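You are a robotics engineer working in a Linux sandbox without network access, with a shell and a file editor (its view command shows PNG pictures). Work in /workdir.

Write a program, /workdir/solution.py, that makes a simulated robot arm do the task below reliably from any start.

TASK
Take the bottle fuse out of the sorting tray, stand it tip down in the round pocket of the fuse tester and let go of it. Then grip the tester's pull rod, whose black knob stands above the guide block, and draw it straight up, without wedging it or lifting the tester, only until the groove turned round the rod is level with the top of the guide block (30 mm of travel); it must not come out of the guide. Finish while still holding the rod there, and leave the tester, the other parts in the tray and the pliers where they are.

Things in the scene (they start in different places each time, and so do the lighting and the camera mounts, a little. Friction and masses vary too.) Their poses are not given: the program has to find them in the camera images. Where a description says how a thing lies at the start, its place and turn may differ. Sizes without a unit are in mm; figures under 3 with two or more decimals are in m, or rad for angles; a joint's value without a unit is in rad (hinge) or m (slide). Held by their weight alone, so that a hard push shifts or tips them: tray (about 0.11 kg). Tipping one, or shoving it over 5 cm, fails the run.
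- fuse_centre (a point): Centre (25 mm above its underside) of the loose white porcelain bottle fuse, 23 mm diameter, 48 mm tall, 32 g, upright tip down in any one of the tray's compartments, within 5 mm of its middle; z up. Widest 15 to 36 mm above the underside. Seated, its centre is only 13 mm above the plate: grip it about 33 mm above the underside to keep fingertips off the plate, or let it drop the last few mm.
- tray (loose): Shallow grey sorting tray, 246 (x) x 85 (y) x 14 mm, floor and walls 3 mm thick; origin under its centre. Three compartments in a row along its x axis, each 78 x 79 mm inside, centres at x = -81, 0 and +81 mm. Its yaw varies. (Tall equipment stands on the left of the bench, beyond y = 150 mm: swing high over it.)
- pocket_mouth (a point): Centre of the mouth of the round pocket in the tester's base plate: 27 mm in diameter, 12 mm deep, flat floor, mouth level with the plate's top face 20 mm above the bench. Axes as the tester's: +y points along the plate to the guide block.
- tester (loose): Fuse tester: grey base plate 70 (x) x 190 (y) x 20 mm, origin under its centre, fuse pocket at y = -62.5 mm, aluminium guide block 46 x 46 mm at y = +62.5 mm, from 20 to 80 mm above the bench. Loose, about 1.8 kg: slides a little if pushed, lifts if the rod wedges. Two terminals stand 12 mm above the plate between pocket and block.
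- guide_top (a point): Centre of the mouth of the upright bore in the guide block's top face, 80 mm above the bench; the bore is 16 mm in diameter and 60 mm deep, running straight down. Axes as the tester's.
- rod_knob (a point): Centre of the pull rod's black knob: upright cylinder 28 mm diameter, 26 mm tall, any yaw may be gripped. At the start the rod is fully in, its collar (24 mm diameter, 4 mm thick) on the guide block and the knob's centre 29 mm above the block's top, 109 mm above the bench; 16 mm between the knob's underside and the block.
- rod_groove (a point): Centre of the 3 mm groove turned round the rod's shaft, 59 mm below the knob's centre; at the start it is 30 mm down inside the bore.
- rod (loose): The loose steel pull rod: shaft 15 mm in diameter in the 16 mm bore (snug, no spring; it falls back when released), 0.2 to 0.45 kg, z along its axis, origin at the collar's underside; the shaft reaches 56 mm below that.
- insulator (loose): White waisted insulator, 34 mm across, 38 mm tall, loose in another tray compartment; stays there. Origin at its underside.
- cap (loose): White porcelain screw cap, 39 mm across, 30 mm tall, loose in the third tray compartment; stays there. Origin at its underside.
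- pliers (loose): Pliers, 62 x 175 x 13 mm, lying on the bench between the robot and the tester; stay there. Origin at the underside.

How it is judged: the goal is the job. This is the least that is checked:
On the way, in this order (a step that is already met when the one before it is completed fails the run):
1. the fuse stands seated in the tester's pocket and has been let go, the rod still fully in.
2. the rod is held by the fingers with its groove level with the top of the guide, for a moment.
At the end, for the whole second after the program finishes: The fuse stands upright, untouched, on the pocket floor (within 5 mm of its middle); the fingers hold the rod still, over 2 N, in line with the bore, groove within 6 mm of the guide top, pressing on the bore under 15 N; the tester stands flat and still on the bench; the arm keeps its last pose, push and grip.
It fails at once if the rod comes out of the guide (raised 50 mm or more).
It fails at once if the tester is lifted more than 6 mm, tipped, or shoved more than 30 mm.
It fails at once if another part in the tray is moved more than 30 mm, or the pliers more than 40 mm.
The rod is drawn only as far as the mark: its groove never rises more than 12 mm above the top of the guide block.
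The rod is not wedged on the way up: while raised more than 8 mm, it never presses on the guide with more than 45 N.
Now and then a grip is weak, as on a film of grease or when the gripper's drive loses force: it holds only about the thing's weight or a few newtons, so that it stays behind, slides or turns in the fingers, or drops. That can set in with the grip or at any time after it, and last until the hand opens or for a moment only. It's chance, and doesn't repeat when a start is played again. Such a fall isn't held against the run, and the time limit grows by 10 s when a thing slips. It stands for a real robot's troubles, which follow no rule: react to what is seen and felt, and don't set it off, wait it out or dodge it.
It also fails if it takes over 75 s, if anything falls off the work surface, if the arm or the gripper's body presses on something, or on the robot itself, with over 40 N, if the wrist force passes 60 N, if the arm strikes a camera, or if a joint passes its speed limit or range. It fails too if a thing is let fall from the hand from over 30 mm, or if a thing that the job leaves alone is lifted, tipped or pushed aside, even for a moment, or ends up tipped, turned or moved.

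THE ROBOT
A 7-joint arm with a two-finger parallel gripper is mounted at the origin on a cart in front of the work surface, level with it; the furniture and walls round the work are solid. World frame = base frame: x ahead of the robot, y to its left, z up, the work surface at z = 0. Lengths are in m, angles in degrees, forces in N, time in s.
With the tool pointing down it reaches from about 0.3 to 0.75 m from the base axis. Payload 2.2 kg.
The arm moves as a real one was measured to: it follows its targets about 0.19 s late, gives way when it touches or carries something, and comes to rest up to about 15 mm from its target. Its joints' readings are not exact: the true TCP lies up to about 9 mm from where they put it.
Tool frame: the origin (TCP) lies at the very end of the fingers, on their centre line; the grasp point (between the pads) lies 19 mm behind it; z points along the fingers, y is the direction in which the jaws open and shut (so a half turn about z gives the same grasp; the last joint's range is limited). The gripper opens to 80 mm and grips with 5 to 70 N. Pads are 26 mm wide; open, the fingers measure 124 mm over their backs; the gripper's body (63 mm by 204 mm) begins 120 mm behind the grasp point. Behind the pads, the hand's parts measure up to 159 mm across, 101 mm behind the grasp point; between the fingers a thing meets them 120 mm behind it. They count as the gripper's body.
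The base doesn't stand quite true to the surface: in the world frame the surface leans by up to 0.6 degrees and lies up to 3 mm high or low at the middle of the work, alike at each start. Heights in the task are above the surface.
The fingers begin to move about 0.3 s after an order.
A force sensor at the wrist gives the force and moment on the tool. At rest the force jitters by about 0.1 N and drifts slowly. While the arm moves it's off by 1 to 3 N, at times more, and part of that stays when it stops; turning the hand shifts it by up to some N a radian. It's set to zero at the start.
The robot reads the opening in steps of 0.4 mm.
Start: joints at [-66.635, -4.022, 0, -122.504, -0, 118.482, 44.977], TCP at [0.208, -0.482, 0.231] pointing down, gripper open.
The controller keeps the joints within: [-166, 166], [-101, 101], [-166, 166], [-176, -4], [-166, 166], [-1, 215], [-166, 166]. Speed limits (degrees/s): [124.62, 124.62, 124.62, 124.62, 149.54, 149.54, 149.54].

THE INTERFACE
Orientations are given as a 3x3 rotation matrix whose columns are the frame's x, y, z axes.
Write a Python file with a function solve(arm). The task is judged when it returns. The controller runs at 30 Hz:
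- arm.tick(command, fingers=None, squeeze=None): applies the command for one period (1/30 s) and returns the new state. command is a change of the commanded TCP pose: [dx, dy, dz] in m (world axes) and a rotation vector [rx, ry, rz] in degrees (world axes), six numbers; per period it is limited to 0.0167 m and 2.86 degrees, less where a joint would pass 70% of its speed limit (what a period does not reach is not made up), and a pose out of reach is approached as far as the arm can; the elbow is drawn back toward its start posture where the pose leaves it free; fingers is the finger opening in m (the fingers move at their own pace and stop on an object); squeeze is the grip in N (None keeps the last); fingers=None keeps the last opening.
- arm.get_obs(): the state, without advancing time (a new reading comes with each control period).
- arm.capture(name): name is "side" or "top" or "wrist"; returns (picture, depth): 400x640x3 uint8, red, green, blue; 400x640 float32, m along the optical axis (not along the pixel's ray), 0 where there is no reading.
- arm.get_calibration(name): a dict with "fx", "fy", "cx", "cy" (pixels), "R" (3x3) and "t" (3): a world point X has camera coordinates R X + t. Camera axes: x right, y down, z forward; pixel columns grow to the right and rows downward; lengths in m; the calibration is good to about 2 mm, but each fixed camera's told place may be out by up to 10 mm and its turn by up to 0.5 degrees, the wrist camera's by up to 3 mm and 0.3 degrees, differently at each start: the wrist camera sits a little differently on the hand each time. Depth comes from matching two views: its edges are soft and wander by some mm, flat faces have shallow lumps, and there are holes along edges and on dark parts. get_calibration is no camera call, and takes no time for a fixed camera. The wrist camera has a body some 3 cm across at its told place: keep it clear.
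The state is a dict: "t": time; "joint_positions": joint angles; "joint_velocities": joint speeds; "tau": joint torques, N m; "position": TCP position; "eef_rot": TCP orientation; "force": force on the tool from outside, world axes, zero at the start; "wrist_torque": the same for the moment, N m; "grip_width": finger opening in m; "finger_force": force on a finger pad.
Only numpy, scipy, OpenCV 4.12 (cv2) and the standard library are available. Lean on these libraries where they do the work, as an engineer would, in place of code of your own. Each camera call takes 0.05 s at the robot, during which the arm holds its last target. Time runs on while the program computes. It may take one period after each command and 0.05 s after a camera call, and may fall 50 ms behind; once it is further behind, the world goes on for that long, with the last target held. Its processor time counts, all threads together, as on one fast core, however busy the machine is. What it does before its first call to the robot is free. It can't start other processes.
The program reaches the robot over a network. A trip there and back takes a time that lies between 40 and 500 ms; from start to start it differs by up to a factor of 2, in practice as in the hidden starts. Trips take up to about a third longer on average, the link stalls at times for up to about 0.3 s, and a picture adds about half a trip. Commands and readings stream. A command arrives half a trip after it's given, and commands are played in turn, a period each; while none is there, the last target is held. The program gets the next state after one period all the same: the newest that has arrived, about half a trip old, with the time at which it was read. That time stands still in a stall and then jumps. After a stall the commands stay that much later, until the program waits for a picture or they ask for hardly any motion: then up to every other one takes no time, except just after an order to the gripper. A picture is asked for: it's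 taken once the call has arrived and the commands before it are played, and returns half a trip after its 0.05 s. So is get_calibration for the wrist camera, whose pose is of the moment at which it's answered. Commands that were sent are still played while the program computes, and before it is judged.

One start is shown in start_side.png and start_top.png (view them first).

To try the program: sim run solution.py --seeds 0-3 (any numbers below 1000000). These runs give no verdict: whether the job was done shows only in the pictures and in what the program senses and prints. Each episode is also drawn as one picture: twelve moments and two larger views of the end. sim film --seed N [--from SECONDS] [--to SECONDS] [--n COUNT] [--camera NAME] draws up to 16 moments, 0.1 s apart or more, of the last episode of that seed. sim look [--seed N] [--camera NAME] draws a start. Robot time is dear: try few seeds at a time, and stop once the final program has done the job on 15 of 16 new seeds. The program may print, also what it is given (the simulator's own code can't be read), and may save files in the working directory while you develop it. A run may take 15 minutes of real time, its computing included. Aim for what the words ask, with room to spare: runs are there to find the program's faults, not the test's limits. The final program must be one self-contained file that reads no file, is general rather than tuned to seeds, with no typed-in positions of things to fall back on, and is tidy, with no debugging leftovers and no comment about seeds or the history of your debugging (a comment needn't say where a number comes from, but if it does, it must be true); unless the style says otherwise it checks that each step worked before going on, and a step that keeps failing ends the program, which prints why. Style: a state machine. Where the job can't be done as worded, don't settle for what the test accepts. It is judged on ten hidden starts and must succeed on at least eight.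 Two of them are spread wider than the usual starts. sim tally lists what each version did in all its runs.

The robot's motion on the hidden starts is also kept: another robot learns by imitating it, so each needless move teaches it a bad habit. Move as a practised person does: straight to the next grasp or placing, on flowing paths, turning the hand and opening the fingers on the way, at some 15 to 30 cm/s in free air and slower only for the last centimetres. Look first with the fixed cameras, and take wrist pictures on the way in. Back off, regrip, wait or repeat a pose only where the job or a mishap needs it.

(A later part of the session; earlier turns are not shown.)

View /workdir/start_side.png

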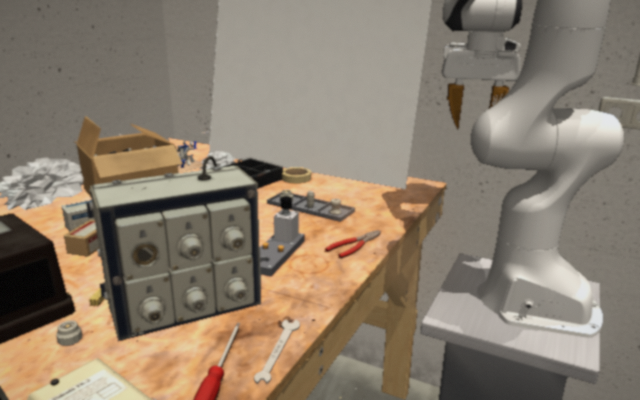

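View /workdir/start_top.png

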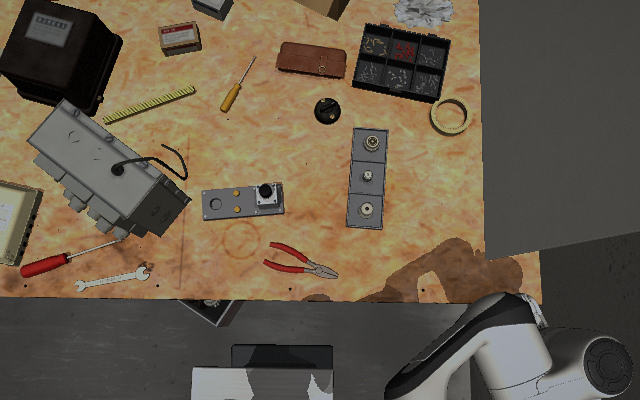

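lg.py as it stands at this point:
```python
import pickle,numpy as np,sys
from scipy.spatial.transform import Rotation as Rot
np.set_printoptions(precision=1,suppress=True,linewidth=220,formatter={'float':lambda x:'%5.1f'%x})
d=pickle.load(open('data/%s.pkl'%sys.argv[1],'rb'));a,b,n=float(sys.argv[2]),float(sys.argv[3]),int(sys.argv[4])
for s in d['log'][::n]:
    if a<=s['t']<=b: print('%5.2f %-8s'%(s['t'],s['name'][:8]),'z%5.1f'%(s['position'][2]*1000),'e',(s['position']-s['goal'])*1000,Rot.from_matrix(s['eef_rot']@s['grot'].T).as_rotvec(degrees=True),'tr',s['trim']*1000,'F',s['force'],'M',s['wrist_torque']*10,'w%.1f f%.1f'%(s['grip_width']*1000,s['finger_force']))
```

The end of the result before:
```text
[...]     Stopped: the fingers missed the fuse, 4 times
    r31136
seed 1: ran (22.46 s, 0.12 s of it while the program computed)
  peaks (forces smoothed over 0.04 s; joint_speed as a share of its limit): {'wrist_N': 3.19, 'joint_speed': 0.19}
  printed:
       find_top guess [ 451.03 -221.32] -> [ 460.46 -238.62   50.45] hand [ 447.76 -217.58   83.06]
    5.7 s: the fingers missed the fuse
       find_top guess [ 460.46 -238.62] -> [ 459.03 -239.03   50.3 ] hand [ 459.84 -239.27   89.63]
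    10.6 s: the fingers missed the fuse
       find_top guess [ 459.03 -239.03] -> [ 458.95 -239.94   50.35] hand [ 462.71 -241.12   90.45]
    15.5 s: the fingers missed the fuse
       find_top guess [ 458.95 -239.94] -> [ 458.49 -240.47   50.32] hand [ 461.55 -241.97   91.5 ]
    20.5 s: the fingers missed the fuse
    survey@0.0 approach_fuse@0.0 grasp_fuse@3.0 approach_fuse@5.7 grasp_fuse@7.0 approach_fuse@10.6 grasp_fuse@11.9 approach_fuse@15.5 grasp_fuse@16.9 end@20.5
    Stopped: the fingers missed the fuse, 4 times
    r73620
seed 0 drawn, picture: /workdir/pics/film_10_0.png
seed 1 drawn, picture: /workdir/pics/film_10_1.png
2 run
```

```bash
cd /workdir; python3 lg.py r73620 2 7 2; python3 lg.py r31136 2 5.6 3
```

```bash
cd /workdir; sim film --seed 1 --from 4 --to 6 --n 8 --camera wrist
```

```text
 2.00 approach z134.2 e [-47.9 -47.1  30.8] [ -0.5   0.8 -13.2] tr [ -0.6   0.8   0.5] F [  1.4   3.1  -0.8] M [  0.1  -0.0   0.5] w60.0 f0.0
 2.07 approach z128.6 e [-44.6 -42.2  29.2] [ -0.5   0.6 -12.3] tr [ -0.5   0.7   0.4] F [  1.4   3.5   0.1] M [  0.2  -0.0   0.4] w60.0 f0.0
 2.14 approach z122.2 e [-39.4 -35.5  26.3] [ -0.4   0.5 -10.9] tr [ -0.5   0.6   0.3] F [  2.0   5.4  -0.4] M [  0.2  -0.1   0.6] w60.0 f0.0
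 2.20 approach z117.3 e [-36.1 -30.9  24.0] [ -0.3   0.4 -10.0] tr [ -0.4   0.5   0.2] F [  3.0   4.6  -1.5] M [  0.2  -0.3   0.7] w60.0 f0.0
 2.27 approach z111.7 e [-31.4 -24.3  20.3] [ -0.1   0.3  -8.7] tr [ -0.3   0.3  -0.0] F [  3.2   3.5   0.9] M [  0.2  -0.3   0.6] w60.0 f0.0
 2.33 approach z106.3 e [-26.5 -17.1  16.1] [  0.0   0.2  -7.2] tr [ -0.1   0.0  -0.2] F [  1.9   3.6   0.5] M [  0.1  -0.2   0.7] w60.0 f0.0
 2.40 approach z101.4 e [-21.4  -9.3  11.4] [  0.2   0.1  -5.6] tr [  0.2  -0.3  -0.4] F [  2.2   3.0   1.2] M [  0.4  -0.0   0.7] w60.0 f0.0
 2.47 approach z 97.3 e [-16.7  -2.5   7.3] [  0.4   0.1  -4.2] tr [  0.6  -0.7  -0.6] F [  1.8   3.5  -0.3] M [  0.4   0.1   0.6] w60.0 f0.0
 2.53 approach z 94.1 e [-12.8   2.6   4.1] [  0.5   0.0  -3.1] tr [  1.1  -1.2  -0.7] F [  1.3   5.0   0.0] M [  0.2  -0.0   0.8] w60.0 f0.0
 2.60 approach z 91.9 e [ -9.7   6.1   1.9] [  0.6   0.0  -2.2] tr [  1.8  -1.8  -0.9] F [  1.3   4.7   0.2] M [  0.2  -0.0   0.7] w60.0 f0.0
 2.66 approach z 90.6 e [ -7.7   7.9   0.6] [  0.6   0.0  -1.8] tr [  2.5  -2.6  -1.0] F [  1.9   4.1   0.7] M [  0.1  -0.1   0.6] w60.0 f0.0
 2.73 approach z 89.8 e [ -6.0   8.6  -0.2] [  0.7  -0.0  -1.4] tr [  3.3  -3.4  -1.1] F [  1.5   3.9   0.2] M [ -0.0   0.0   0.6] w60.0 f0.0
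 2.80 approach z 89.6 e [ -5.2   8.1  -0.4] [  0.6  -0.0  -1.3] tr [  4.2  -4.3  -1.0] F [  1.4   3.8   0.3] M [ -0.3   0.3   0.7] w60.0 f0.0
 3.10 grasp_fu z 90.0 e [ -2.9   3.6   1.4] [  0.4  -0.1  -1.2] tr [  4.9  -5.0  -1.0] F [  1.4   3.7   0.1] M [ -0.6   0.4   0.7] w60.0 f0.0
 3.17 grasp_fu z 89.9 e [ -3.0   4.5   5.4] [  0.5  -0.1  -1.1] tr [  5.3  -5.5  -1.0] F [  1.4   3.8   0.2] M [ -0.5   0.3   0.7] w60.0 f0.0
 3.25 grasp_fu z 89.7 e [ -3.5   6.2  11.4] [  0.6  -0.1  -1.1] tr [  5.7  -6.0  -1.0] F [  1.6   4.1  -0.1] M [ -0.4   0.4   0.7] w60.0 f0.0
 3.31 grasp_fu z 89.6 e [ -4.5   8.1  18.7] [  0.8  -0.1  -1.0] tr [  5.9  -6.5  -0.9] F [  1.3   4.2   0.0] M [ -0.3   0.5   0.5] w60.0 f0.0
 3.38 grasp_fu z 89.1 e [ -5.4   9.8  26.6] [  0.9  -0.1  -0.9] tr [  6.1  -6.9  -0.8] F [  1.2   3.9   0.2] M [ -0.1   0.5   0.7] w60.0 f0.0
 3.44 grasp_fu z 87.7 e [ -6.1  10.8  33.6] [  0.9  -0.2  -0.8] tr [  6.3  -7.1  -0.8] F [  1.6   3.8   1.6] M [ -0.0   0.4   0.6] w60.0 f0.0
 3.51 grasp_fu z 84.5 e [ -6.6  11.3  38.7] [  0.8  -0.3  -0.5] tr [  6.4  -7.2  -0.7] F [  0.6   4.0   1.0] M [ -0.0   0.5   0.7] w58.5 f0.0
 3.58 grasp_fu z 79.7 e [ -6.9  11.3  41.2] [  0.8  -0.3  -0.3] tr [  6.4  -7.2  -0.7] F [  1.0   3.9  -0.2] M [ -0.1   0.5   0.8] w53.1 f0.0
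 3.64 grasp_fu z 73.6 e [ -7.1  10.6  40.7] [  0.8  -0.3   0.0] tr [  6.5  -7.2  -0.7] F [  2.1   3.8  -0.9] M [  0.0   0.4   0.7] w47.0 f0.0
 3.71 grasp_fu z 66.3 e [ -6.8   9.1  37.0] [  0.7  -0.3   0.3] tr [  6.5  -7.1  -0.7] F [  1.4   3.9   0.2] M [  0.0   0.5   0.8] w44.9 f0.0
 3.77 grasp_fu z 58.3 e [ -6.1   6.9  29.9] [  0.5  -0.3   0.6] tr [  6.6  -7.0  -0.7] F [  1.7   4.6   0.2] M [  0.0   0.6   0.7] w44.2 f0.0
 3.84 grasp_fu z 50.1 e [ -5.2   4.6  21.7] [  0.4  -0.2   0.9] tr [  6.8  -6.9  -0.7] F [  1.2   4.5  -0.5] M [ -0.1   0.5   0.7] w44.2 f0.0
 3.91 grasp_fu z 42.3 e [ -4.4   2.6  14.0] [  0.4  -0.2   1.0] tr [  7.0  -6.7  -0.8] F [  0.1   4.0  -0.8] M [ -0.1   0.4   0.8] w44.2 f0.0
 3.98 grasp_fu z 34.9 e [ -3.4   1.1   6.6] [  0.4  -0.0   1.1] tr [  7.3  -6.6  -0.7] F [  0.9   4.2  -1.0] M [ -0.3   0.3   0.6] w44.2 f0.0
 4.03 grasp_fu z 31.2 e [ -2.8   0.5   2.9] [  0.4   0.0   1.2] tr [  7.6  -6.5  -0.7] F [  1.3   4.6  -1.0] M [ -0.1   0.3   0.8] w44.2 f0.0
 4.12 grasp_fu z 27.5 e [ -1.7   0.1  -0.8] [  0.5   0.1   1.2] tr [  8.0  -6.4  -0.7] F [  1.8   3.9  -0.3] M [  0.1   0.3   0.7] w44.2 f0.0
 4.18 grasp_fu z 26.5 e [ -0.7  -0.1  -1.8] [  0.5   0.2   1.1] tr [  8.3  -6.4  -0.5] F [  1.4   3.8  -0.3] M [  0.0   0.4   0.7] w44.2 f0.0
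 4.25 grasp_fu z 26.7 e [  0.4  -0.3  -1.7] [  0.4   0.1   1.1] tr [  8.3  -6.4  -0.2] F [  1.5   3.5  -0.4] M [ -0.0   0.3   0.6] w44.2 f0.0
 4.31 grasp_fu z 27.1 e [  1.3  -0.4  -1.2] [  0.4   0.1   1.1] tr [  8.2  -6.4   0.1] F [  1.8   3.9   0.0] M [  0.1   0.2   0.7] w44.2 f0.0
 4.38 grasp_fu z 27.6 e [  2.2  -0.5  -0.7] [  0.3   0.0   1.0] tr [  8.0  -6.3   0.3] F [  1.6   4.0   0.4] M [  0.2   0.2   0.7] w44.2 f0.0
 4.45 grasp_fu z 28.0 e [  2.9  -0.6  -0.3] [  0.2  -0.0   0.9] tr [  7.5  -6.2   0.4] F [  1.2   3.9   0.1] M [  0.2   0.3   0.7] w44.2 f0.0
 4.50 grasp_fu z 28.1 e [  3.2  -0.7  -0.2] [  0.2  -0.0   0.8] tr [  7.0  -6.1   0.4] F [  1.4   4.1   0.2] M [  0.2   0.3   0.7] w44.2 f0.0
 4.58 grasp_fu z 28.2 e [  3.3  -0.7  -0.2] [  0.1  -0.0   0.6] tr [  6.5  -5.9   0.4] F [  1.6   3.9   0.0] M [  0.2   0.2   0.7] w44.2 f0.0
 4.65 grasp_fu z 28.1 e [  3.2  -0.8  -0.2] [  0.1   0.0   0.5] tr [  5.9  -5.8   0.5] F [  1.5   3.7   0.1] M [  0.2   0.2   0.6] w40.6 f0.0
 4.71 grasp_fu z 28.1 e [  3.2  -0.8  -0.2] [  0.0   0.0   0.4] tr [  5.4  -5.7   0.5] F [  1.5   3.6  -0.1] M [  0.2   0.3   0.7] w35.5 f0.0
 4.78 grasp_fu z 28.0 e [  3.1  -1.0  -0.3] [ -0.0   0.1   0.3] tr [  4.8  -5.5   0.6] F [  1.4   4.0   0.0] M [  0.3   0.3   0.6] w29.1 f0.0
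 4.83 grasp_fu z 28.0 e [  3.0  -1.1  -0.3] [ -0.0   0.1   0.2] tr [  4.3  -5.3   0.6] F [  1.4   4.1   0.1] M [  0.6   0.3   0.7] w23.3 f0.1
 4.90 grasp_fu z 28.0 e [  2.9  -1.3  -0.4] [ -0.1   0.1   0.1] tr [  3.8  -5.1   0.7] F [  1.5   4.2   1.0] M [  1.1  -0.1   0.7] w19.4 f25.0
 4.96 grasp_fu z 27.9 e [  2.9  -1.3  -0.4] [ -0.1   0.1   0.0] tr [  3.3  -4.9   0.7] F [  1.3   4.1   1.5] M [  1.4   0.0   0.6] w19.4 f25.0
 5.03 grasp_fu z 27.9 e [  2.9  -1.2  -0.4] [ -0.1   0.1  -0.0] tr [  2.8  -4.7   0.8] F [  1.4   4.3   2.1] M [  1.9   0.3   0.7] w19.4 f25.0
 5.11 grasp_fu z 27.9 e [  2.9  -1.3  -0.4] [ -0.2   0.1  -0.0] tr [  2.3  -4.5   0.9] F [  1.4   4.6   2.7] M [  2.5   0.6   0.7] w19.4 f25.0
 5.17 grasp_fu z 27.9 e [  2.9  -1.3  -0.4] [ -0.2   0.2  -0.0] tr [  1.8  -4.3   0.9] F [  1.3   4.7   3.2] M [  2.9   0.9   0.7] w19.4 f25.0
 5.24 grasp_fu z 27.9 e [  2.9  -1.3  -0.4] [ -0.2   0.2  -0.0] tr [  1.3  -4.0   1.0] F [  1.2   5.0   3.1] M [  3.3   0.8   0.7] w19.4 f25.0
 5.31 grasp_fu z 27.9 e [  2.9  -1.3  -0.4] [ -0.2   0.2  -0.0] tr [  0.8  -3.8   1.1] F [  1.3   5.0   3.1] M [  3.7   0.8   0.7] w19.4 f25.0
 5.38 grasp_fu z 27.9 e [  2.9  -1.3  -0.4] [ -0.3   0.2  -0.0] tr [  0.3  -3.6   1.2] F [  1.3   5.0   2.8] M [  3.6   0.5   0.7] w19.4 f25.0
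 5.43 grasp_fu z 27.9 e [  2.9  -1.4  -0.4] [ -0.3   0.2  -0.0] tr [ -0.2  -3.4   1.2] F [  1.5   4.9   2.7] M [  3.2   0.3   0.7] w19.4 f25.0
 5.50 grasp_fu z 27.9 e [  2.8  -1.6  -0.4] [ -0.3   0.2  -0.0] tr [ -0.7  -3.1   1.3] F [  1.6   3.9   0.8] M [  0.4  -0.1   0.8] w21.5 f1.2
 5.58 grasp_fu z 27.8 e [  2.3  -2.4  -0.5] [ -0.3   0.2  -0.1] tr [ -1.2  -2.8   1.4] F [  1.9   4.1   0.0] M [  0.4   0.2   0.7] w27.6 f0.0
 5.64 grasp_fu z 27.7 e [  1.8  -3.1  -0.6] [ -0.4   0.3  -0.2] tr [ -1.6  -2.4   1.5] F [  1.7   4.0  -0.1] M [  0.2   0.3   0.8] w34.1 f0.0
 5.71 approach z 27.5 e [  1.2  -3.6  -1.4] [ -0.4   0.3  -0.2] tr [ -1.9  -1.8   1.6] F [  1.2   3.8  -0.4] M [  0.3   0.2   0.7] w40.6 f0.0
 5.78 approach z 27.2 e [  0.6  -3.8  -6.4] [ -0.4   0.3  -0.3] tr [ -2.0  -1.2   1.7] F [  1.6   4.0  -0.1] M [  0.3   0.3   0.7] w43.4 f0.0
 5.84 approach z 27.0 e [  0.2  -3.8 -14.9] [ -0.4   0.4  -0.3] tr [ -2.1  -0.5   1.9] F [  1.7   3.8   0.1] M [  0.3   0.2   0.7] w43.8 f0.0
 5.88 approach z 26.7 e [ -0.1  -3.8 -25.6] [ -0.4   0.4  -0.3] tr [ -2.1   0.1   2.1] F [  1.4   3.9  -0.0] M [  0.3   0.2   0.7] w43.8 f0.0
 5.96 approach z 26.5 e [ -0.4  -3.5 -37.4] [ -0.4   0.4  -0.3] tr [ -2.1   0.6   2.4] F [  1.1   3.9  -0.3] M [  0.4   0.4   0.8] w44.2 f0.0
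 6.04 approach z 27.1 e [  0.1  -3.5 -48.2] [ -0.4   0.3  -0.2] tr [ -2.1   0.9   2.6] F [  1.3   3.7  -0.4] M [  0.6   0.7   0.7] w44.2 f0.0
 6.11 approach z 29.8 e [  1.6  -3.9 -55.6] [ -0.6   0.1  -0.2] tr [ -2.1   1.2   2.6] F [  1.3   4.9  -1.1] M [  0.7   0.5   0.7] w44.2 f0.0
 6.18 approach z 36.0 e [  3.3  -4.8 -56.9] [ -0.8  -0.2  -0.2] tr [ -2.2   1.5   2.6] F [  1.7   4.1  -0.8] M [  0.3   0.0   0.7] w47.4 f0.0
 6.25 approach z 44.3 e [  3.6  -5.2 -52.4] [ -1.0  -0.3  -0.2] tr [ -2.4   1.8   2.6] F [  1.6   4.8  -0.1] M [  0.4   0.3   0.7] w53.1 f0.0
 6.30 approach z 52.0 e [  3.5  -5.2 -44.9] [ -1.0  -0.4  -0.3] tr [ -2.7   2.1   2.6] F [  2.0   3.7  -1.3] M [  0.5   0.5   0.6] w57.4 f0.0
 6.38 approach z 64.9 e [  3.2  -5.1 -31.9] [ -1.2  -0.4  -0.5] tr [ -2.9   2.5   2.6] F [  0.6   4.6  -0.5] M [  0.5   0.4   0.6] w59.6 f0.0
 6.42 approach z 73.6 e [  2.9  -4.9 -23.2] [ -1.3  -0.5  -0.6] tr [ -3.2   2.9   2.6] F [  2.6   4.7   0.8] M [  0.6   0.4   0.7] w60.0 f0.0
 6.51 approach z 86.2 e [  2.6  -4.3 -10.7] [ -1.4  -0.7  -0.7] tr [ -3.5   3.4   2.6] F [  1.6   3.5   0.8] M [  0.7   0.6   0.6] w60.0 f0.0
 6.58 approach z 93.1 e [  2.6  -3.9  -3.8] [ -1.5  -0.8  -0.7] tr [ -3.9   4.0   2.6] F [  0.7   4.4   1.6] M [  0.7   0.6   0.8] w60.0 f0.0
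 6.65 approach z 97.1 e [  2.5  -3.4   0.2] [ -1.5  -0.8  -0.7] tr [ -4.3   4.6   2.6] F [  1.4   3.6   0.9] M [  0.7   0.6   0.7] w60.0 f0.0
 6.70 approach z 97.9 e [  2.3  -3.1   1.0] [ -1.5  -0.8  -0.7] tr [ -4.7   5.2   2.5] F [  1.0   3.4   0.8] M [  0.7   0.5   0.8] w60.0 f0.0
 2.06 approach z 93.3 e [ -3.3   2.1   3.3] [ -0.1   0.7  -1.9] tr [ -0.2  -0.2  -0.5] F [ -5.6  -2.1  -0.3] M [ -0.8   2.0   0.8] w60.0 f0.0
 2.16 approach z 91.8 e [ -2.3   3.0   1.8] [ -0.1   0.6  -1.1] tr [  0.3  -1.0  -1.0] F [ -6.3  -2.6  -0.4] M [ -1.4   2.1   0.7] w60.0 f0.0
 2.49 grasp_fu z 91.3 e [ -2.7  -0.4   3.0] [ -0.2   0.4  -0.5] tr [  0.8  -1.6  -1.3] F [ -6.4  -2.9  -0.3] M [ -1.7   2.6   0.5] w60.0 f0.0
 2.58 grasp_fu z 91.1 e [ -2.8  -0.0  10.3] [ -0.1   0.3  -0.5] tr [  1.5  -1.4  -1.6] F [ -6.1  -2.9  -0.1] M [ -1.5   2.6   0.5] w60.0 f0.0
 2.67 grasp_fu z 90.8 e [ -2.8   0.9  21.6] [  0.1   0.3  -0.5] tr [  2.1  -1.2  -1.9] F [ -6.1  -2.7  -0.2] M [ -1.4   2.7   0.6] w60.0 f0.0
 2.79 grasp_fu z 89.2 e [ -1.9   1.4  33.3] [  0.3   0.0  -0.4] tr [  2.6  -1.0  -2.0] F [ -6.0  -2.7   0.0] M [ -1.5   2.7   0.6] w60.0 f0.0
 2.89 grasp_fu z 84.1 e [ -0.5   2.2  40.8] [  0.5  -0.3  -0.4] tr [  2.7  -0.8  -2.0] F [ -6.1  -3.7   1.2] M [ -1.5   2.7   0.5] w56.7 f0.0
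 2.99 grasp_fu z 74.4 e [  0.7   3.3  40.9] [  0.6  -0.6  -0.4] tr [  2.7  -0.7  -2.0] F [ -6.2  -4.1   0.7] M [ -1.5   2.8   0.5] w47.7 f0.0
 3.09 grasp_fu z 61.6 e [  1.6   4.3  32.6] [  0.8  -0.9  -0.3] tr [  2.5  -0.7  -2.0] F [ -5.8  -1.4   0.5] M [ -1.4   2.8   0.6] w44.5 f0.0
 3.18 grasp_fu z 49.3 e [  1.9   4.7  20.3] [  0.9  -1.0  -0.2] tr [  2.2  -1.0  -2.0] F [ -6.3  -3.3  -0.7] M [ -1.4   2.9   0.6] w44.2 f0.0
 3.29 grasp_fu z 36.9 e [  1.6   4.6   7.9] [  1.0  -0.9   0.0] tr [  1.8  -1.5  -1.9] F [ -5.8  -3.2  -0.8] M [ -1.7   2.8   0.5] w44.2 f0.0
 3.39 grasp_fu z 29.4 e [  0.7   4.8   0.4] [  1.1  -0.7   0.1] tr [  1.6  -2.4  -1.8] F [ -6.6  -3.2  -0.5] M [ -1.5   2.9   0.6] w44.2 f0.0
 3.49 grasp_fu z 26.3 e [ -0.1   5.0  -2.7] [  1.1  -0.6   0.2] tr [  1.4  -3.7  -1.6] F [ -6.2  -2.6  -0.6] M [ -1.3   2.9   0.6] w44.2 f0.0
 3.59 grasp_fu z 26.1 e [ -0.5   4.6  -2.9] [  1.1  -0.5   0.3] tr [  1.5  -4.9  -0.8] F [ -6.2  -2.7  -0.1] M [ -1.5   2.6   0.5] w44.2 f0.0
 3.69 grasp_fu z 26.1 e [ -1.0   4.0  -2.9] [  1.0  -0.4   0.5] tr [  1.7  -6.1  -0.1] F [ -6.2  -3.0  -0.1] M [ -1.5   2.7   0.5] w44.2 f0.0
 3.79 grasp_fu z 26.2 e [ -1.4   3.1  -2.8] [  0.8  -0.3   0.6] tr [  2.0  -7.1   0.7] F [ -6.2  -3.1  -0.1] M [ -1.4   2.8   0.6] w44.2 f0.0
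 3.89 grasp_fu z 26.6 e [ -1.5   1.7  -2.4] [  0.6  -0.3   0.7] tr [  2.3  -7.8   1.4] F [ -6.1  -2.9  -0.5] M [ -1.4   2.8   0.5] w44.2 f0.0
 3.99 grasp_fu z 27.2 e [ -1.1   0.4  -1.8] [  0.4  -0.2   0.7] tr [  2.7  -8.1   2.0] F [ -6.3  -2.5   0.1] M [ -1.3   2.7   0.5] w44.2 f0.0
 4.09 grasp_fu z 27.9 e [ -0.5  -0.7  -1.1] [  0.2  -0.2   0.6] tr [  2.9  -8.1   2.4] F [ -6.2  -2.9  -0.1] M [ -1.2   2.7   0.5] w44.2 f0.0
 4.19 grasp_fu z 28.5 e [  0.1  -1.5  -0.5] [ -0.0  -0.2   0.5] tr [  3.0  -7.9   2.6] F [ -6.0  -3.2  -0.2] M [ -1.1   2.6   0.6] w44.2 f0.0
 4.28 grasp_fu z 28.9 e [  0.7  -2.0  -0.1] [ -0.1  -0.1   0.4] tr [  3.0  -7.4   2.7] F [ -6.1  -2.9  -0.3] M [ -1.2   2.5   0.5] w44.2 f0.0
 4.38 grasp_fu z 29.1 e [  1.2  -2.1   0.1] [ -0.2  -0.1   0.2] tr [  2.7  -6.9   2.7] F [ -6.5  -2.7  -0.4] M [ -1.2   2.5   0.5] w44.2 f0.0
 4.48 grasp_fu z 29.2 e [  1.5  -2.0   0.2] [ -0.3  -0.1   0.1] tr [  2.4  -6.4   2.7] F [ -6.2  -2.8  -0.4] M [ -1.2   2.6   0.5] w40.6 f0.0
 4.59 grasp_fu z 29.2 e [  1.7  -1.7   0.2] [ -0.3  -0.1   0.0] tr [  2.0  -5.9   2.6] F [ -6.1  -2.8  -0.4] M [ -1.0   2.6   0.5] w30.9 f0.0
 4.68 grasp_fu z 29.2 e [  1.8  -1.6   0.2] [ -0.3  -0.1  -0.0] tr [  1.5  -5.4   2.5] F [ -6.5  -3.0   0.2] M [ -0.8   2.8   0.5] w21.5 f0.5
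 4.79 grasp_fu z 29.2 e [  1.8  -1.5   0.2] [ -0.3  -0.1  -0.1] tr [  1.0  -5.0   2.5] F [ -6.3  -2.9  -0.1] M [ -0.9   2.5   0.6] w19.0 f25.0
 4.89 grasp_fu z 29.2 e [  1.8  -1.6   0.2] [ -0.3  -0.1  -0.1] tr [  0.6  -4.6   2.4] F [ -6.1  -2.8  -0.0] M [ -0.7   2.4   0.6] w19.0 f25.0
 4.99 grasp_fu z 29.2 e [  1.8  -1.6   0.2] [ -0.3  -0.1  -0.1] tr [  0.1  -4.2   2.4] F [ -6.1  -2.8   0.1] M [ -0.5   2.5   0.5] w19.0 f25.0
 5.09 grasp_fu z 29.2 e [  1.8  -1.5   0.2] [ -0.3  -0.1  -0.0] tr [ -0.4  -3.8   2.3] F [ -6.2  -2.6   0.1] M [ -0.5   2.2   0.5] w19.0 f25.0
 5.19 grasp_fu z 29.2 e [  1.8  -1.6   0.2] [ -0.3  -0.1  -0.0] tr [ -0.9  -3.4   2.3] F [ -6.2  -2.9   0.2] M [ -0.5   2.1   0.5] w19.0 f25.0
 5.29 grasp_fu z 29.2 e [  1.7  -1.7   0.2] [ -0.3  -0.1  -0.1] tr [ -1.3  -3.0   2.3] F [ -6.1  -3.1   0.3] M [ -1.6   2.3   0.5] w20.8 f2.5
 5.39 grasp_fu z 29.2 e [  1.5  -2.0   0.2] [ -0.4  -0.0  -0.1] tr [ -1.7  -2.5   2.2] F [ -6.3  -2.7  -0.3] M [ -1.0   2.6   0.4] w29.1 f0.0
 5.49 grasp_fu z 29.2 e [  1.3  -2.2   0.2] [ -0.4  -0.0  -0.1] tr [ -2.1  -2.0   2.2] F [ -6.2  -3.0  -0.1] M [ -1.0   2.6   0.5] w38.8 f0.0
 5.58 approach z 29.2 e [  1.1  -2.4  -5.1] [ -0.4  -0.0  -0.1] tr [ -2.4  -1.4   2.1] F [ -6.2  -3.0  -0.0] M [ -1.2   2.5   0.5] w43.4 f0.0
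```

```text
picture: /workdir/pics/part_0_1.png
```

View /workdir/pics/part_0_1.png

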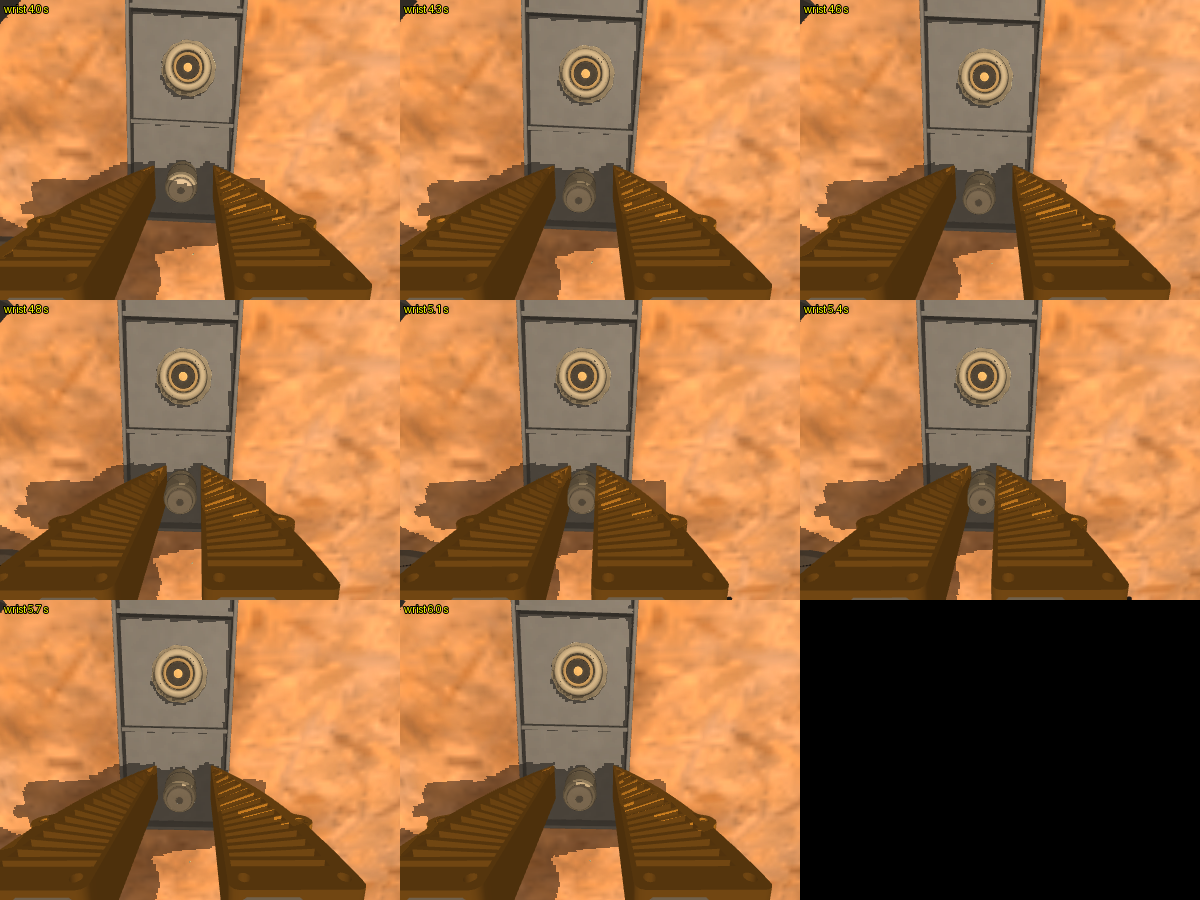

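```bash
cd /workdir; cat > ident.py <<'E'
import pickle,numpy as np
from scipy.spatial.transform import Rotation as Rot
np.set_printoptions(precision=2,suppress=True,linewidth=220,formatter={'float':lambda x:'%6.2f'%x})
DH=[(0,.333,0),(0,0,-90),(0,.316,90),(.0825,0,90),(-.0825,.384,-90),(0,0,90),(.088,0,90)]
def fk(q,tool=np.eye(4)):
    T=np.eye(4);Z=[];O=[]
    for (a,d,al),t in zip(DH,q):
        ca,sa=np.cos(np.radians(al)),np.sin(np.radians(al));c,s=np.cos(t),np.sin(t)
        T=T@np.array([[c,-s,0,a],[s*ca,c*ca,-sa,-d*sa],[s*sa,c*sa,ca,d*ca],[0,0,0,1]]);Z.append(T[:3,2]);O.append(T[:3,3])
    T=T@tool;Z=np.array(Z)
    return T,np.vstack([np.cross(Z,T[:3,3]-np.array(O)).T,Z.T])
def load(n):
    d=pickle.load(open('data/%s.pkl'%n,'rb'))
    if n[0]=='e': return [(p,R,s) for p,R,s in d['log']]
    return [(s['goal']+s['trim'],Rot.from_rotvec(s['tt'],degrees=True).as_matrix()@s['grot'],s) for s in d['log'] if s['name']!='after']
L=load('e5457');s=L[0][2];T=np.eye(4);T[:3,:3]=s['eef_rot'];T[:3,3]=s['position']
TOOL=np.linalg.inv(fk(np.radians(s['joint_positions']))[0])@T
Q0=np.radians([-66.635,-4.022,0,-122.504,0,118.482,44.977])
def ik(q,p,R,k):
    for it in range(2):
        T,J=fk(q,TOOL);Ji=np.linalg.pinv(J)
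        q=q+Ji@np.r_[p-T[:3,3],Rot.from_matrix(R@T[:3,:3].T).as_rotvec()]+(it==0)*k*(np.eye(7)-Ji@J)@(Q0-q)
    return q
def qcmd(L,k):
    q=Q0.copy();o=[]
    for p,R,s in L: q=ik(q,p,R,k);o.append(q)
    return np.degrees(o)
if __name__=='__main__':
    print(TOOL*1000); print(max(np.linalg.norm(fk(np.radians(s['joint_positions']),TOOL)[0][:3,3]-s['position']) for p,R,s in L))
    q=np.array([s['joint_positions'] for p,R,s in L])
    for k in(.01,.02,.025,.03,.04,.05): print(k,np.sqrt(((qcmd(L,k)[:-8]-q[8:])**2).mean(0)))
    k=min(np.arange(.01,.06,.002),key=lambda k:((qcmd(L,k)[:-8]-q[8:])**2).mean());print(k)
    c=qcmd(L,k)
    for i in range(8,len(L),8): print(i,c[i-8]-q[i],L[i][2]['joint_velocities'])
E
python3 ident.py
```

```text
[[707.39 706.83  -0.00  -0.00]
 [-706.83 707.39  -0.00  -0.00]
 [ -0.00   0.00 1000.00 312.30]
 [  0.00   0.00   0.00 1000.00]]
8.15843973306311e-16
0.01 [ 19.74   1.46  20.27   1.22   6.04   0.93   4.07]
0.02 [ 19.79   1.48  20.34   1.22   6.17   0.93   4.15]
0.025 [ 19.79   1.49  20.33   1.22   6.20   0.93   4.16]
0.03 [ 19.78   1.49  20.33   1.22   6.22   0.93   4.17]
0.04 [ 19.76   1.50  20.31   1.22   6.24   0.93   4.18]
0.05 [ 19.74   1.50  20.29   1.22   6.25   0.93   4.19]
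0.01
8 [  0.02  -0.00  -0.01  -0.01  -0.00   0.01  -0.03] [ -0.05   0.00   0.95   0.01  -0.05  -0.00   0.03]
16 [  0.23  -0.31  -0.06  -0.59   0.09   0.68  -0.84] [  7.66  -0.02   6.48  -3.11   0.01  -0.05 -11.01]
24 [  0.08  -0.48   0.12  -1.04   0.31   1.45  -1.71] [ 13.51   0.00   9.98  -5.75  -0.00   5.77 -19.24]
32 [ -0.38   0.05   0.51  -0.64   0.49   1.46  -2.25] [ 17.02   4.15  11.47  -2.42   0.01   7.39 -24.77]
40 [ -1.27   0.77   1.16   0.41   0.19   0.91  -2.16] [ 18.14   9.19  11.20   0.05  -0.02   9.70 -27.53]
48 [ -2.32   1.87   2.26   1.98  -1.05   0.26  -1.71] [ 17.15  15.27   8.77  11.24  -0.37   4.24 -27.32]
56 [ -3.26   2.76   3.81   2.78  -2.22   0.11  -1.57] [ 14.51  17.50   4.98  15.79  -5.61   0.90 -22.12]
64 [ -4.75   2.61   5.29   2.65  -2.99  -0.13  -0.59] [ 11.86  14.62   0.46  14.26  -4.10   0.02 -15.23]
72 [ -5.97   1.87   6.31   1.94  -3.57  -0.38   0.29] [  3.63   5.40  -0.93   5.42  -0.00   0.04  -4.54]
80 [ -6.98   1.42   7.41   1.38  -3.63  -0.39   1.05] [  3.65  -0.04  -4.84   0.58   0.03   0.03  -1.77]
88 [ -8.25   1.44   8.81   1.28  -3.68  -0.40   1.32] [  4.37  -0.01  -4.34   0.24  -0.00   0.03  -0.25]
96 [ -9.78   1.45  10.37   1.24  -3.73  -0.40   1.46] [  1.34   0.09  -1.61   0.05  -0.05   0.05  -0.22]
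104 [-10.53   1.74  11.14   0.37  -4.45   0.78   1.96] [  4.16   9.59  -4.32  -1.18   0.03  11.07   0.01]
112 [-11.16   1.74  11.71  -0.25  -6.13   1.32   3.06] [  3.67  12.61  -4.20  -3.62   0.07  14.92   0.02]
120 [-12.00   0.78  12.58  -0.29  -6.86   0.57   3.54] [  2.75   1.14  -2.79  -0.05  -0.00   1.30  -0.14]
128 [-12.46   0.78  13.04  -0.28  -6.94   0.48   3.61] [  2.54  -0.10  -2.46   0.03  -0.01   0.31  -0.16]
136 [-14.02   0.80  14.65  -0.28  -7.01   0.37   3.81] [  0.50  -0.01  -0.48  -0.03  -0.05  -0.04  -0.03]
144 [-14.26   0.84  14.92  -0.24  -7.09   0.34   3.88] [  1.34   0.02  -1.35   0.01   0.00   0.13  -0.16]
152 [-14.72   1.36  15.49   0.51  -7.33   0.00   4.16] [  2.44  -0.07  -1.68   0.22  -0.01   0.02  -0.01]
160 [-15.11   2.04  15.99   1.26  -7.61  -0.38   4.50] [  2.15   0.04  -1.64   1.24  -0.05   0.10   0.04]
168 [-15.58   2.27  16.50   1.40  -7.74  -0.52   4.64] [  1.40   0.10  -1.49   0.19   0.01  -0.05  -0.03]
176 [-16.02   2.26  16.97   1.38  -7.79  -0.52   4.66] [  1.22   0.03  -1.30   0.04  -0.01   0.01   0.03]
184 [-16.56   1.82  17.45   0.71  -7.68  -0.27   4.50] [  0.64   0.06  -1.41   0.04   0.05  -0.00  -0.24]
192 [-17.10   1.16  17.92  -0.30  -7.50   0.11   4.41] [  0.39  -0.04  -1.24  -0.02   0.00  -0.04  -0.83]
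200 [-17.47   0.88  18.29  -0.70  -7.48   0.27   4.45] [  0.88  -0.02  -1.00  -0.13   0.30   0.02  -0.46]
208 [-17.80   0.89  18.61  -0.68  -7.62   0.27   4.54] [  0.92  -0.01  -0.84  -0.02   0.39   0.00  -0.18]
216 [-18.06   0.73  18.92  -0.88  -7.74   0.36   4.78] [  1.61   0.05  -0.40  -0.51   0.48   0.03   0.04]
224 [-18.37   0.43  19.23  -1.18  -7.85   0.53   5.20] [  1.84   0.02  -0.36  -0.64   0.46   0.05   0.08]
232 [-18.71   0.28  19.51  -1.31  -7.95   0.62   5.43] [  0.93   0.02  -0.72  -0.05   0.26   0.02  -0.04]
240 [-18.90   0.29  19.74  -1.31  -8.04   0.61   5.45] [  0.49  -0.02  -0.64   0.00   0.25  -0.00   0.01]
248 [-19.12   0.42  19.93  -1.11  -8.14   0.54   5.30] [  0.00  -0.05  -1.04   0.03   0.12  -0.03   0.06]
256 [-19.38   0.73  20.17  -0.64  -8.24   0.35   4.97] [ -0.01  -0.03  -1.50  -0.06   0.30   0.10  -0.99]
264 [-19.55   0.93  20.40  -0.33  -8.39   0.22   5.00] [ -0.05   0.01  -0.49  -0.03   0.24   0.07  -0.44]
272 [-19.59   0.94  20.46  -0.32  -8.44   0.21   5.05] [ -0.07  -0.04   0.00  -0.06   0.12  -0.00  -0.03]
280 [-19.65   0.80  20.55  -0.28  -8.41   0.03   5.05] [ -0.03  -0.02  -0.19  -0.04   0.12   0.03  -0.27]
288 [-19.77   0.51  20.73  -0.14  -8.21  -0.52   4.93] [ -0.04  -1.42  -0.06  -0.01   0.08   0.01  -0.09]
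296 [-19.88   0.58  20.88  -0.03  -8.06  -0.93   4.85] [  0.17  -1.04  -0.23  -0.00   0.28   0.09  -0.08]
304 [-19.97   0.65  20.96  -0.03  -8.09  -0.95   4.86] [  0.23   0.02  -0.28  -0.01   0.10  -0.04  -0.02]
312 [-20.02   0.76  21.01  -0.06  -8.18  -0.82   4.92] [  0.23   0.01  -0.21   0.06   0.10  -0.05  -0.11]
320 [-20.00   1.18  20.96  -0.20  -8.45  -0.30   5.10] [  0.26   0.05  -0.17  -0.06   0.09   0.01  -0.07]
328 [-19.99   1.49  20.93  -0.28  -8.70   0.15   5.26] [  0.13   0.65  -0.18  -0.17   0.07   0.03  -0.06]
336 [-20.04   1.43  20.98  -0.28  -8.75   0.20   5.29] [  0.13   0.07  -0.12   0.06   0.07   0.01  -0.03]
344 [-20.24   0.74  21.24  -0.06  -8.33  -0.74   5.02] [  0.09  -2.30  -0.12   0.41   0.12  -0.15  -0.04]
352 [-20.96  -0.60  22.19   0.31  -6.17  -2.63   3.63] [  0.15 -14.75   0.03   9.13   0.48 -22.50  -0.44]
360 [-21.31   0.49  22.59   0.44  -4.91  -1.94   2.80] [  0.32  -8.12  -0.02   1.72   0.48  -8.02  -0.12]
368 [-21.43   0.04  22.89  -0.80  -4.62  -0.99   3.38] [  4.65  -0.09   0.02  -1.87   0.78   0.08   0.08]
376 [-22.32  -1.69  23.71  -2.58  -3.72   0.09   4.17] [  8.12  -8.35   3.36 -11.39  -0.04   0.07  10.04]
384 [-23.06  -2.11  23.97  -3.14  -2.29   1.23   3.32] [  8.76 -11.77   4.93 -14.30  -0.05  -0.02  13.37]
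392 [-23.63  -2.02  24.18  -2.88  -0.91   1.58   2.33] [  7.38  -9.11   3.77 -11.83  -0.03   2.49  11.15]
400 [-24.06  -1.74  24.42  -2.30  -0.07   1.44   1.67] [  4.14  -4.64   0.52  -5.83   0.02   1.43   4.85]
408 [-24.16  -1.28  24.36  -1.72   0.02   1.27   1.40] [ -0.04  -0.29  -0.02  -0.54   0.02   0.26   0.07]
416 [-24.02  -1.28  24.23  -1.68   0.03   1.23   1.39] [ -0.00   0.00  -0.12  -0.01   0.07   0.03  -0.05]
424 [-24.24  -1.28  24.47  -1.68   0.04   1.23   1.39] [  0.08  -0.03  -0.20  -0.02   0.04   0.03  -0.01]
432 [-24.24  -0.43  24.53  -1.37  -0.51   1.33   1.77] [  1.03   0.59  -1.14  -9.45  -0.01  12.11   0.05]
440 [-24.15   1.41  24.49  -0.59  -2.96   1.65   3.43] [  1.09  12.11  -1.29  -8.75  -0.04  20.25   0.31]
448 [-24.07   0.99  24.39  -0.38  -4.78   1.09   4.66] [  0.85   5.65  -1.16   0.04   0.04   4.72  -0.00]
456 [-24.32   0.69  24.64  -0.38  -4.78   0.75   4.66] [  0.81   0.02  -0.79  -0.04  -0.04   0.13   0.05]
464 [-24.54   0.70  24.85  -0.38  -4.79   0.73   4.66] [  0.71  -0.06  -0.67  -0.06  -0.02  -0.02  -0.05]
472 [-24.77   0.70  25.09  -0.38  -4.79   0.72   4.66] [  0.14   0.03  -0.23  -0.07  -0.01   0.14  -0.04]
480 [-24.67   1.82  24.92  -0.55  -5.94   1.56   5.46] [  0.67   4.74  -0.74  -2.82   0.01   8.45   0.04]
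488 [-24.37   2.24  24.44  -0.27  -7.98   1.39   6.86] [  0.58   9.34  -0.74  -1.89   0.07  10.21   0.09]
496 [-24.40   1.39  24.44  -0.25  -8.57   0.65   7.27] [  0.46   1.28  -0.48   0.07  -0.05   1.11  -0.02]
504 [-24.60   1.37  24.62  -0.25  -8.60   0.56   7.29] [  0.47  -0.01  -0.41  -0.01  -0.01   0.06   0.01]
512 [-24.86   1.37  24.88  -0.25  -8.62   0.55   7.30] [  0.02  -0.02  -0.02  -0.00   0.03  -0.02  -0.00]
520 [-25.07   0.92  25.14  -0.19  -8.22   0.02   7.02] [  0.18  -2.20  -0.26   0.23  -0.01  -0.07  -0.04]
528 [-26.10  -1.12  26.49  -0.08  -4.57  -2.23   4.49] [  0.27 -16.97  -0.16   7.46   0.01 -23.41  -0.00]
536 [-26.72  -0.94  27.09   0.02  -1.27  -1.88   2.14] [  0.44 -15.37  -0.26   5.67   0.38 -19.17  -0.05]
544 [-26.84  -0.18  27.21  -0.09  -0.49  -1.08   1.71] [  3.78  -0.66   0.03   0.06   0.38  -2.08   3.57]
552 [-27.28  -2.54  28.07  -2.18   1.21  -0.30   1.12] [ 10.28  -6.75   6.71 -10.03   0.57   0.02  16.07]
560 [-27.70  -3.58  28.03  -2.72   3.57   0.33  -0.71] [ 11.39 -11.79   8.28 -12.90   1.23   0.11  18.20]
568 [-28.14  -3.22  28.02  -2.04   5.10   0.57  -2.15] [  6.22  -6.55   1.97  -6.81   0.31  -0.03   7.86]
576 [-28.21  -2.62  27.94  -1.42   5.24   0.59  -2.48] [ -0.04  -0.33  -0.21  -0.55   0.04   0.03   0.04]
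584 [-28.02  -2.60  27.89  -1.39   5.20   0.60  -2.45] [  0.71  -0.02  -1.19   0.04  -0.01   0.00  -0.04]
```

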